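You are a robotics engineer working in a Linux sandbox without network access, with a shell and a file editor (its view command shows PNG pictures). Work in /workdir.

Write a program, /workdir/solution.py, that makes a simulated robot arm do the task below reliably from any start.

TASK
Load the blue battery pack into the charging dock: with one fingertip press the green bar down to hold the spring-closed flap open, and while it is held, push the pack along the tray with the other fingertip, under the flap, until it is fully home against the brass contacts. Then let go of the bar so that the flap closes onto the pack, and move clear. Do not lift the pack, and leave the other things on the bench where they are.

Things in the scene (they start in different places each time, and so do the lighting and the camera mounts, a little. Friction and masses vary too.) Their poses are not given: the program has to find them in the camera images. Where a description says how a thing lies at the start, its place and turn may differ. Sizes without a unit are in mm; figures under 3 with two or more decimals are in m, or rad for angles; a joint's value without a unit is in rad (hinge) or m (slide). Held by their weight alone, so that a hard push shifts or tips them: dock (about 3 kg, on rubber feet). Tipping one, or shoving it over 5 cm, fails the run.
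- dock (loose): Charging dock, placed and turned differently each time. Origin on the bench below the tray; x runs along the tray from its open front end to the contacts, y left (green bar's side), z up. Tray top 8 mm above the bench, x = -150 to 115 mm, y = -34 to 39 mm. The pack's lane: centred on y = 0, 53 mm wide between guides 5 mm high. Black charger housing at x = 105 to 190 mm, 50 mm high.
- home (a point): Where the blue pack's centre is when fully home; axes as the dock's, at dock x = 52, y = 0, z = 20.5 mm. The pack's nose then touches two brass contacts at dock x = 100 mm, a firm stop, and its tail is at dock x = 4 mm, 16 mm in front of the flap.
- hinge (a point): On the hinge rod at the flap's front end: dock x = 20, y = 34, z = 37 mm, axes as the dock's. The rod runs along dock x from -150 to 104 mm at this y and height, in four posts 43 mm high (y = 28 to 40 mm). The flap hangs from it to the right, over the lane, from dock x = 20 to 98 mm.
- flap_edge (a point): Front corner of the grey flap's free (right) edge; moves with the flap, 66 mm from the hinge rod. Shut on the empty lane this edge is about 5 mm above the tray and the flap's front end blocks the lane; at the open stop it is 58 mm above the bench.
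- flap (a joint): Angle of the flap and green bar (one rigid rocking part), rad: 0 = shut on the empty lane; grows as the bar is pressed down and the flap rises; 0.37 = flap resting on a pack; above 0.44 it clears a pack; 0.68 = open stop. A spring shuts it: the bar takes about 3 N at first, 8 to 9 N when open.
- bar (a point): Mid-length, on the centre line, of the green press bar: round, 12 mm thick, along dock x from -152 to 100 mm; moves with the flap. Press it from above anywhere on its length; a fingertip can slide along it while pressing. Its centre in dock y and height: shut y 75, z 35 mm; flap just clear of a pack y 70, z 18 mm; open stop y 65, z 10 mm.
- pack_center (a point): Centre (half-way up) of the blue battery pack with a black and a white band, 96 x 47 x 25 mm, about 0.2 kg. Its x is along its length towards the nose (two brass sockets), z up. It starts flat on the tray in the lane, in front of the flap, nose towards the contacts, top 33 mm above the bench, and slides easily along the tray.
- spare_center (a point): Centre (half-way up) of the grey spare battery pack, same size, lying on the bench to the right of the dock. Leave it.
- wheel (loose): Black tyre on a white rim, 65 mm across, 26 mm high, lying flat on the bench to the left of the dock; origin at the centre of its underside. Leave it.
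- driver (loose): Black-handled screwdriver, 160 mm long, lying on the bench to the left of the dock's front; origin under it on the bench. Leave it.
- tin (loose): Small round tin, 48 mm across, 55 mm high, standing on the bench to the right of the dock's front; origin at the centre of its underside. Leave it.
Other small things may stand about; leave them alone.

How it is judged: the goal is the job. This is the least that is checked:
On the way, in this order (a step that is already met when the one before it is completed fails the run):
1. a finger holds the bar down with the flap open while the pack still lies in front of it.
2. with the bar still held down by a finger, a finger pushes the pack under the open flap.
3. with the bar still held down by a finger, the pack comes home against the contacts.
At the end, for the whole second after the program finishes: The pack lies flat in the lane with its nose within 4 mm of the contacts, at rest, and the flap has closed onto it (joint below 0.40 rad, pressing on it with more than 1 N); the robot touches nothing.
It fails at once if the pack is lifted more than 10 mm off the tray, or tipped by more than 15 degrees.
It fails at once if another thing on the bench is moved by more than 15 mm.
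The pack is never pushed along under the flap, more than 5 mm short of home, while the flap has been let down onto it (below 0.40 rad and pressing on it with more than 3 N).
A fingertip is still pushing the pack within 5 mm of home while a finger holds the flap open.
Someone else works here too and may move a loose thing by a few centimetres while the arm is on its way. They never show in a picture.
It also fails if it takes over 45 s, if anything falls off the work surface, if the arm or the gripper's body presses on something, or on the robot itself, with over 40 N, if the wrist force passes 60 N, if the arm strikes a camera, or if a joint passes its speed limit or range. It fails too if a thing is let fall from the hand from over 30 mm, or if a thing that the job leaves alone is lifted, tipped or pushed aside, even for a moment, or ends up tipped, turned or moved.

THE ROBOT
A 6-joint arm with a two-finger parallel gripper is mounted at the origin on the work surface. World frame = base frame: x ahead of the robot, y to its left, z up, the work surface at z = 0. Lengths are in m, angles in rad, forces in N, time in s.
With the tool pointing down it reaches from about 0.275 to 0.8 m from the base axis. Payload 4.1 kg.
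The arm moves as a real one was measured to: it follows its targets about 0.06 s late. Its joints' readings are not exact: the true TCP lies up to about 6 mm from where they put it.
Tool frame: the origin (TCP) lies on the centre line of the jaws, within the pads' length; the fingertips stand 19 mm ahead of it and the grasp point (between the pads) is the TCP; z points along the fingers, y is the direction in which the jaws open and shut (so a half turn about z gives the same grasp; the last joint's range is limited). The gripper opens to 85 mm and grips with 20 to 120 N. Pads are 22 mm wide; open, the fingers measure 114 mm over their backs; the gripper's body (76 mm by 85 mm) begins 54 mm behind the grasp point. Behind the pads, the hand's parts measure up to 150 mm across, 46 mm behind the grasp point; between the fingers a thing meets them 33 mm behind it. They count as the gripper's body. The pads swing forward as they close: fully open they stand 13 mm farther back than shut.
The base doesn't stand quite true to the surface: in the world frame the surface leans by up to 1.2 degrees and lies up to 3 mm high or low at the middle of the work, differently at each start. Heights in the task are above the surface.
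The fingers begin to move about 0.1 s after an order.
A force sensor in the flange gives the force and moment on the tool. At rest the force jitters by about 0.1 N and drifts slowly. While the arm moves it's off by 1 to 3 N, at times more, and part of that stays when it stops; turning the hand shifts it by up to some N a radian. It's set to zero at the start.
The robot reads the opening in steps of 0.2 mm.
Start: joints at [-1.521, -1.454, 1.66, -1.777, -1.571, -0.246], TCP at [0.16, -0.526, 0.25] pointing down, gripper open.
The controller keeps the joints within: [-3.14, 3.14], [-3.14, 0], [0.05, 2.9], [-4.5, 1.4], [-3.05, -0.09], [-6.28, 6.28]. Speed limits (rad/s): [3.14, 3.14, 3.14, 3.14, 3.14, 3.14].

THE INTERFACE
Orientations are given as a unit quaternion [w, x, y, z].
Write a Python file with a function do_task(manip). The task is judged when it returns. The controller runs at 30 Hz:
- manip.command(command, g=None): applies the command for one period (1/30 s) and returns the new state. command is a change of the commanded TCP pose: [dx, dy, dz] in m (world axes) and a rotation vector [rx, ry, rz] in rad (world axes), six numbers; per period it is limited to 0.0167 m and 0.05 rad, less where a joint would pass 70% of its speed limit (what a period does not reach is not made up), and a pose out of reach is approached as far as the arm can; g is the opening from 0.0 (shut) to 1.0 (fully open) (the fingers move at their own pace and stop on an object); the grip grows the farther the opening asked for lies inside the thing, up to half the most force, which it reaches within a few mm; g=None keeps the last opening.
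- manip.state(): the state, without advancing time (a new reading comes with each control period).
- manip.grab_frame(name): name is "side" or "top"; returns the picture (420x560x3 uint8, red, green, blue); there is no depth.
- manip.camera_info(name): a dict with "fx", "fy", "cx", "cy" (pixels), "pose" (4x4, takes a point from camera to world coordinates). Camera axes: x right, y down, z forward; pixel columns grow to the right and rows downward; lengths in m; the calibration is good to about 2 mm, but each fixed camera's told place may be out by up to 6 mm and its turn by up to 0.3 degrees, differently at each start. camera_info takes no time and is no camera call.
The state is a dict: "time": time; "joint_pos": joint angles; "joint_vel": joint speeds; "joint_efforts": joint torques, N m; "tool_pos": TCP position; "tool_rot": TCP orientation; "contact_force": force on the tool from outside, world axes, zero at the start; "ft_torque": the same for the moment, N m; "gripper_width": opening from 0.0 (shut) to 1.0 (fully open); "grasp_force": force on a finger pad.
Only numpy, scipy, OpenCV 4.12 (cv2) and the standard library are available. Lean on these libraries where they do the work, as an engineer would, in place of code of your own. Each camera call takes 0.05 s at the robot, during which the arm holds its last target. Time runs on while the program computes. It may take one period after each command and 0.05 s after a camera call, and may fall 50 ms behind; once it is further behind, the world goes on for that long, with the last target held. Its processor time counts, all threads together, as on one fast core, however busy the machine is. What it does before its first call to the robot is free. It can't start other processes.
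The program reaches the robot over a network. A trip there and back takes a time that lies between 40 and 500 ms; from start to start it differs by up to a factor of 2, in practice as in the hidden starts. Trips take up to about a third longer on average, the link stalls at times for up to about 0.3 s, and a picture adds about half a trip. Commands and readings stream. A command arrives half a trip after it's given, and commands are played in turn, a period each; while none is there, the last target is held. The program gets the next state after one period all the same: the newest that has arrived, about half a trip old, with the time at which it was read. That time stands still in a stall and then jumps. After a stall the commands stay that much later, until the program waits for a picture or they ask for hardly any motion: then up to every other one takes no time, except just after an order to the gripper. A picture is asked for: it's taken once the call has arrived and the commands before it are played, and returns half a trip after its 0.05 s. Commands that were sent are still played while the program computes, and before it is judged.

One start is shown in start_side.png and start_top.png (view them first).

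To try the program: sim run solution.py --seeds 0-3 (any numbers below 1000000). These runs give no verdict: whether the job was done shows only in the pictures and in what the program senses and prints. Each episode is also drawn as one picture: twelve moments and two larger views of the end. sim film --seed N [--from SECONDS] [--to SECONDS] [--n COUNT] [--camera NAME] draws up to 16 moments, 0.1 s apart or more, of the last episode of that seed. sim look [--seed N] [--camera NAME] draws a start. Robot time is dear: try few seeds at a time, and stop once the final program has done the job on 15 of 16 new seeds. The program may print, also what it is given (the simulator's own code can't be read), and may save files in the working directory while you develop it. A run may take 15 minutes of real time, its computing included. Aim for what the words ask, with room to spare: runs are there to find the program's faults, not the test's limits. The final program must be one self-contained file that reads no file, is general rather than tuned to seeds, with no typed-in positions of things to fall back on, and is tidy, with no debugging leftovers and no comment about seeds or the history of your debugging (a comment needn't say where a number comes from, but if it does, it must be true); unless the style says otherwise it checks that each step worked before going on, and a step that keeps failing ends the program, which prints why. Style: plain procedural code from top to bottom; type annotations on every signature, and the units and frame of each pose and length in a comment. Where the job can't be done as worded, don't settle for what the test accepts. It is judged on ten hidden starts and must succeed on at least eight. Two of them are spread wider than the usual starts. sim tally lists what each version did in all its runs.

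View /workdir/start_side.png

View /workdir/start_top.png

```bash
cd /workdir; ls -la; sim --help; sim run --help; sim look --help; sim film --help; nproc; python3 -c "import numpy,scipy,cv2;print(numpy.__version__,scipy.__version__,cv2.__version__)"
```

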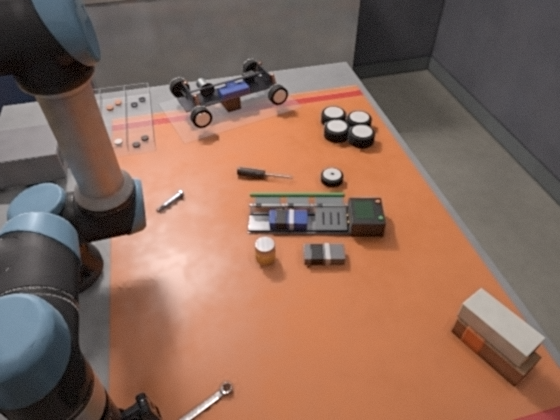

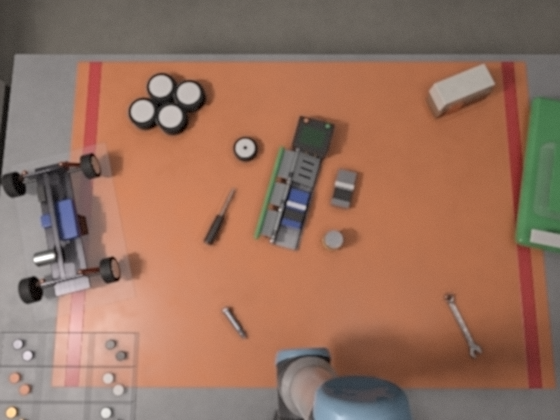

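```text
total 596
drwxr-xr-x  3 agent agent   4096 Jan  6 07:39 .
drwxr-xr-x 23 root  root    4096 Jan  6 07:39 ..
drwxr-xr-x  2 agent agent   4096 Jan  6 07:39 pics
-rw-r--r--  1 agent agent 308169 Jan  1  1970 start_side.png
-rw-r--r--  1 agent agent 285648 Jan  1  1970 start_top.png
usage: sim [-h] {run,look,film,tally} ...

positional arguments:
  {run,look,film,tally}

options:
  -h, --help            show this help message and exit
usage: sim run [-h] [--seeds SEEDS] [--film] program

positional arguments:
  program

options:
  -h, --help     show this help message and exit
  --seeds SEEDS
  --film
usage: sim look [-h] [--seed SEED] [--camera CAMERA]

options:
  -h, --help       show this help message and exit
  --seed SEED
  --camera CAMERA
usage: sim film [-h] [--seed SEED] [--from START] [--to STOP] [--n N]
                [--camera CAMERA]

options:
  -h, --help       show this help message and exit
  --seed SEED
  --from START
  --to STOP
  --n N
  --camera CAMERA
4
2.3.5 1.16.1 4.12.0
```

```bash
cd /workdir; python3 -c "
import cv2
a=cv2.imread('start_top.png');b=cv2.imread('start_side.png')
cv2.imwrite('z1.png',cv2.resize(a[105:265,220:380],None,fx=6,fy=6,interpolation=cv2.INTER_CUBIC))
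cv2.imwrite('z2.png',cv2.resize(b[160:280,230:400],None,fx=6,fy=6,interpolation=cv2.INTER_CUBIC))"; sim look --seed 1; sim look --seed 2 --camera top; ls pics
```

View /workdir/z1.png

View /workdir/z2.png

```text
picture: /workdir/pics/look_1.png
picture: /workdir/pics/look_2.png
look_1.png
look_2.png
```

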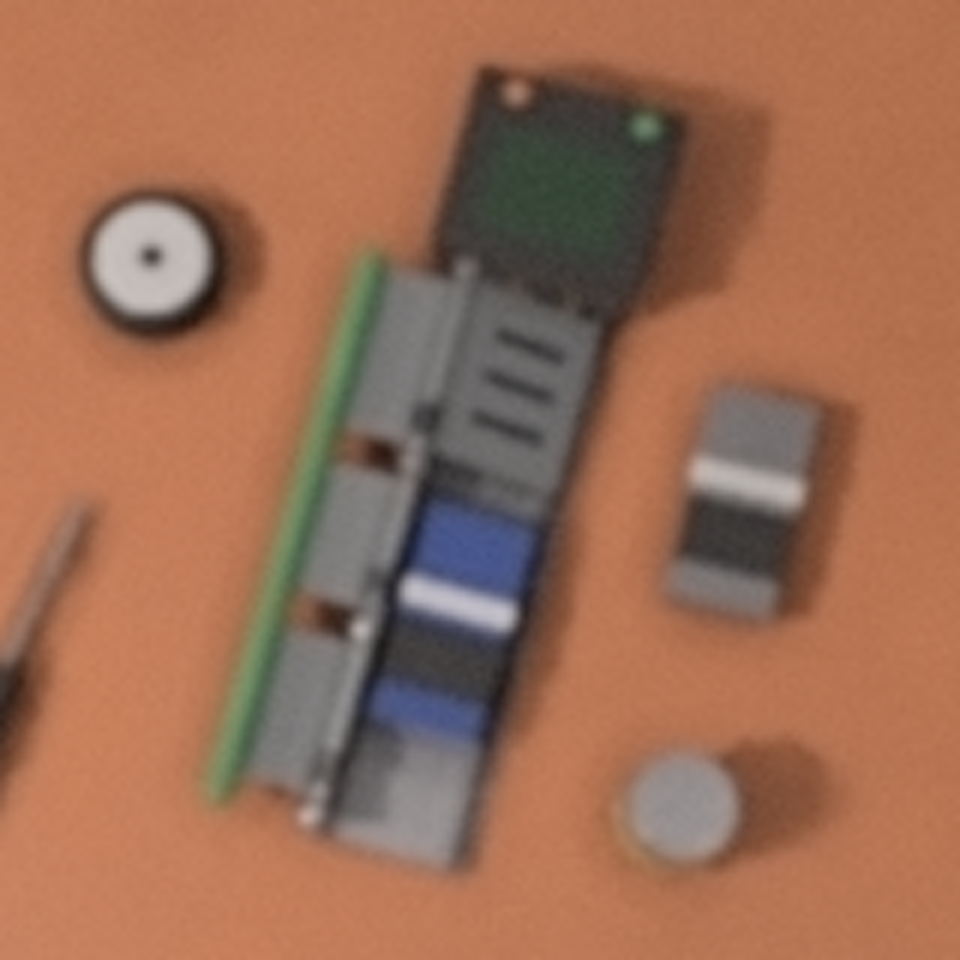

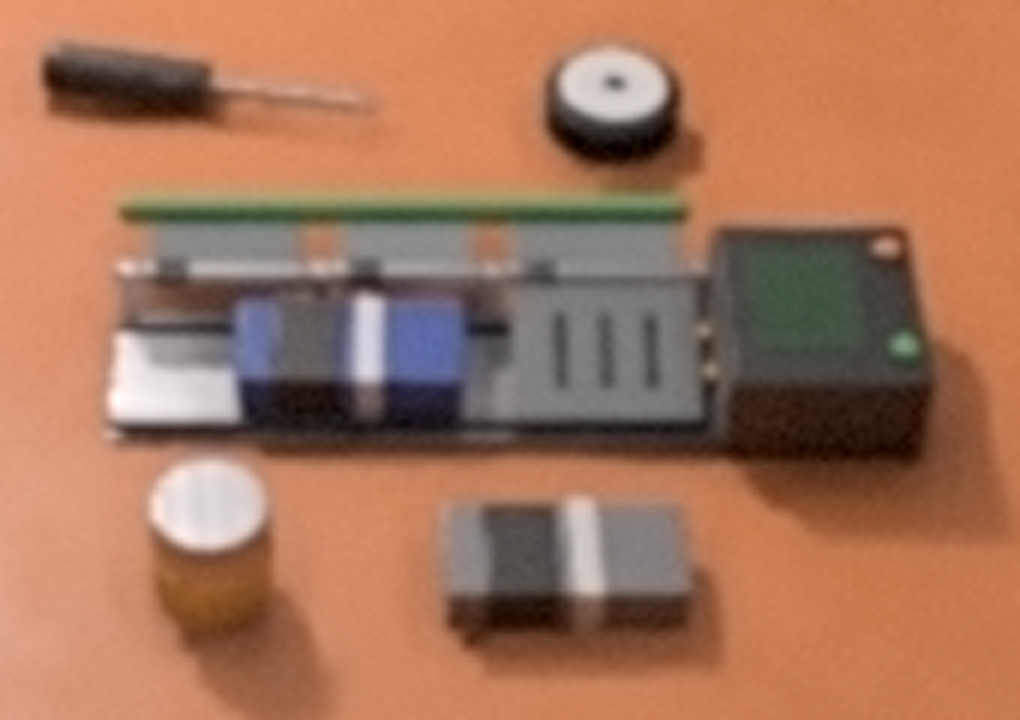

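View /workdir/pics/look_1.png

View /workdir/pics/look_2.png

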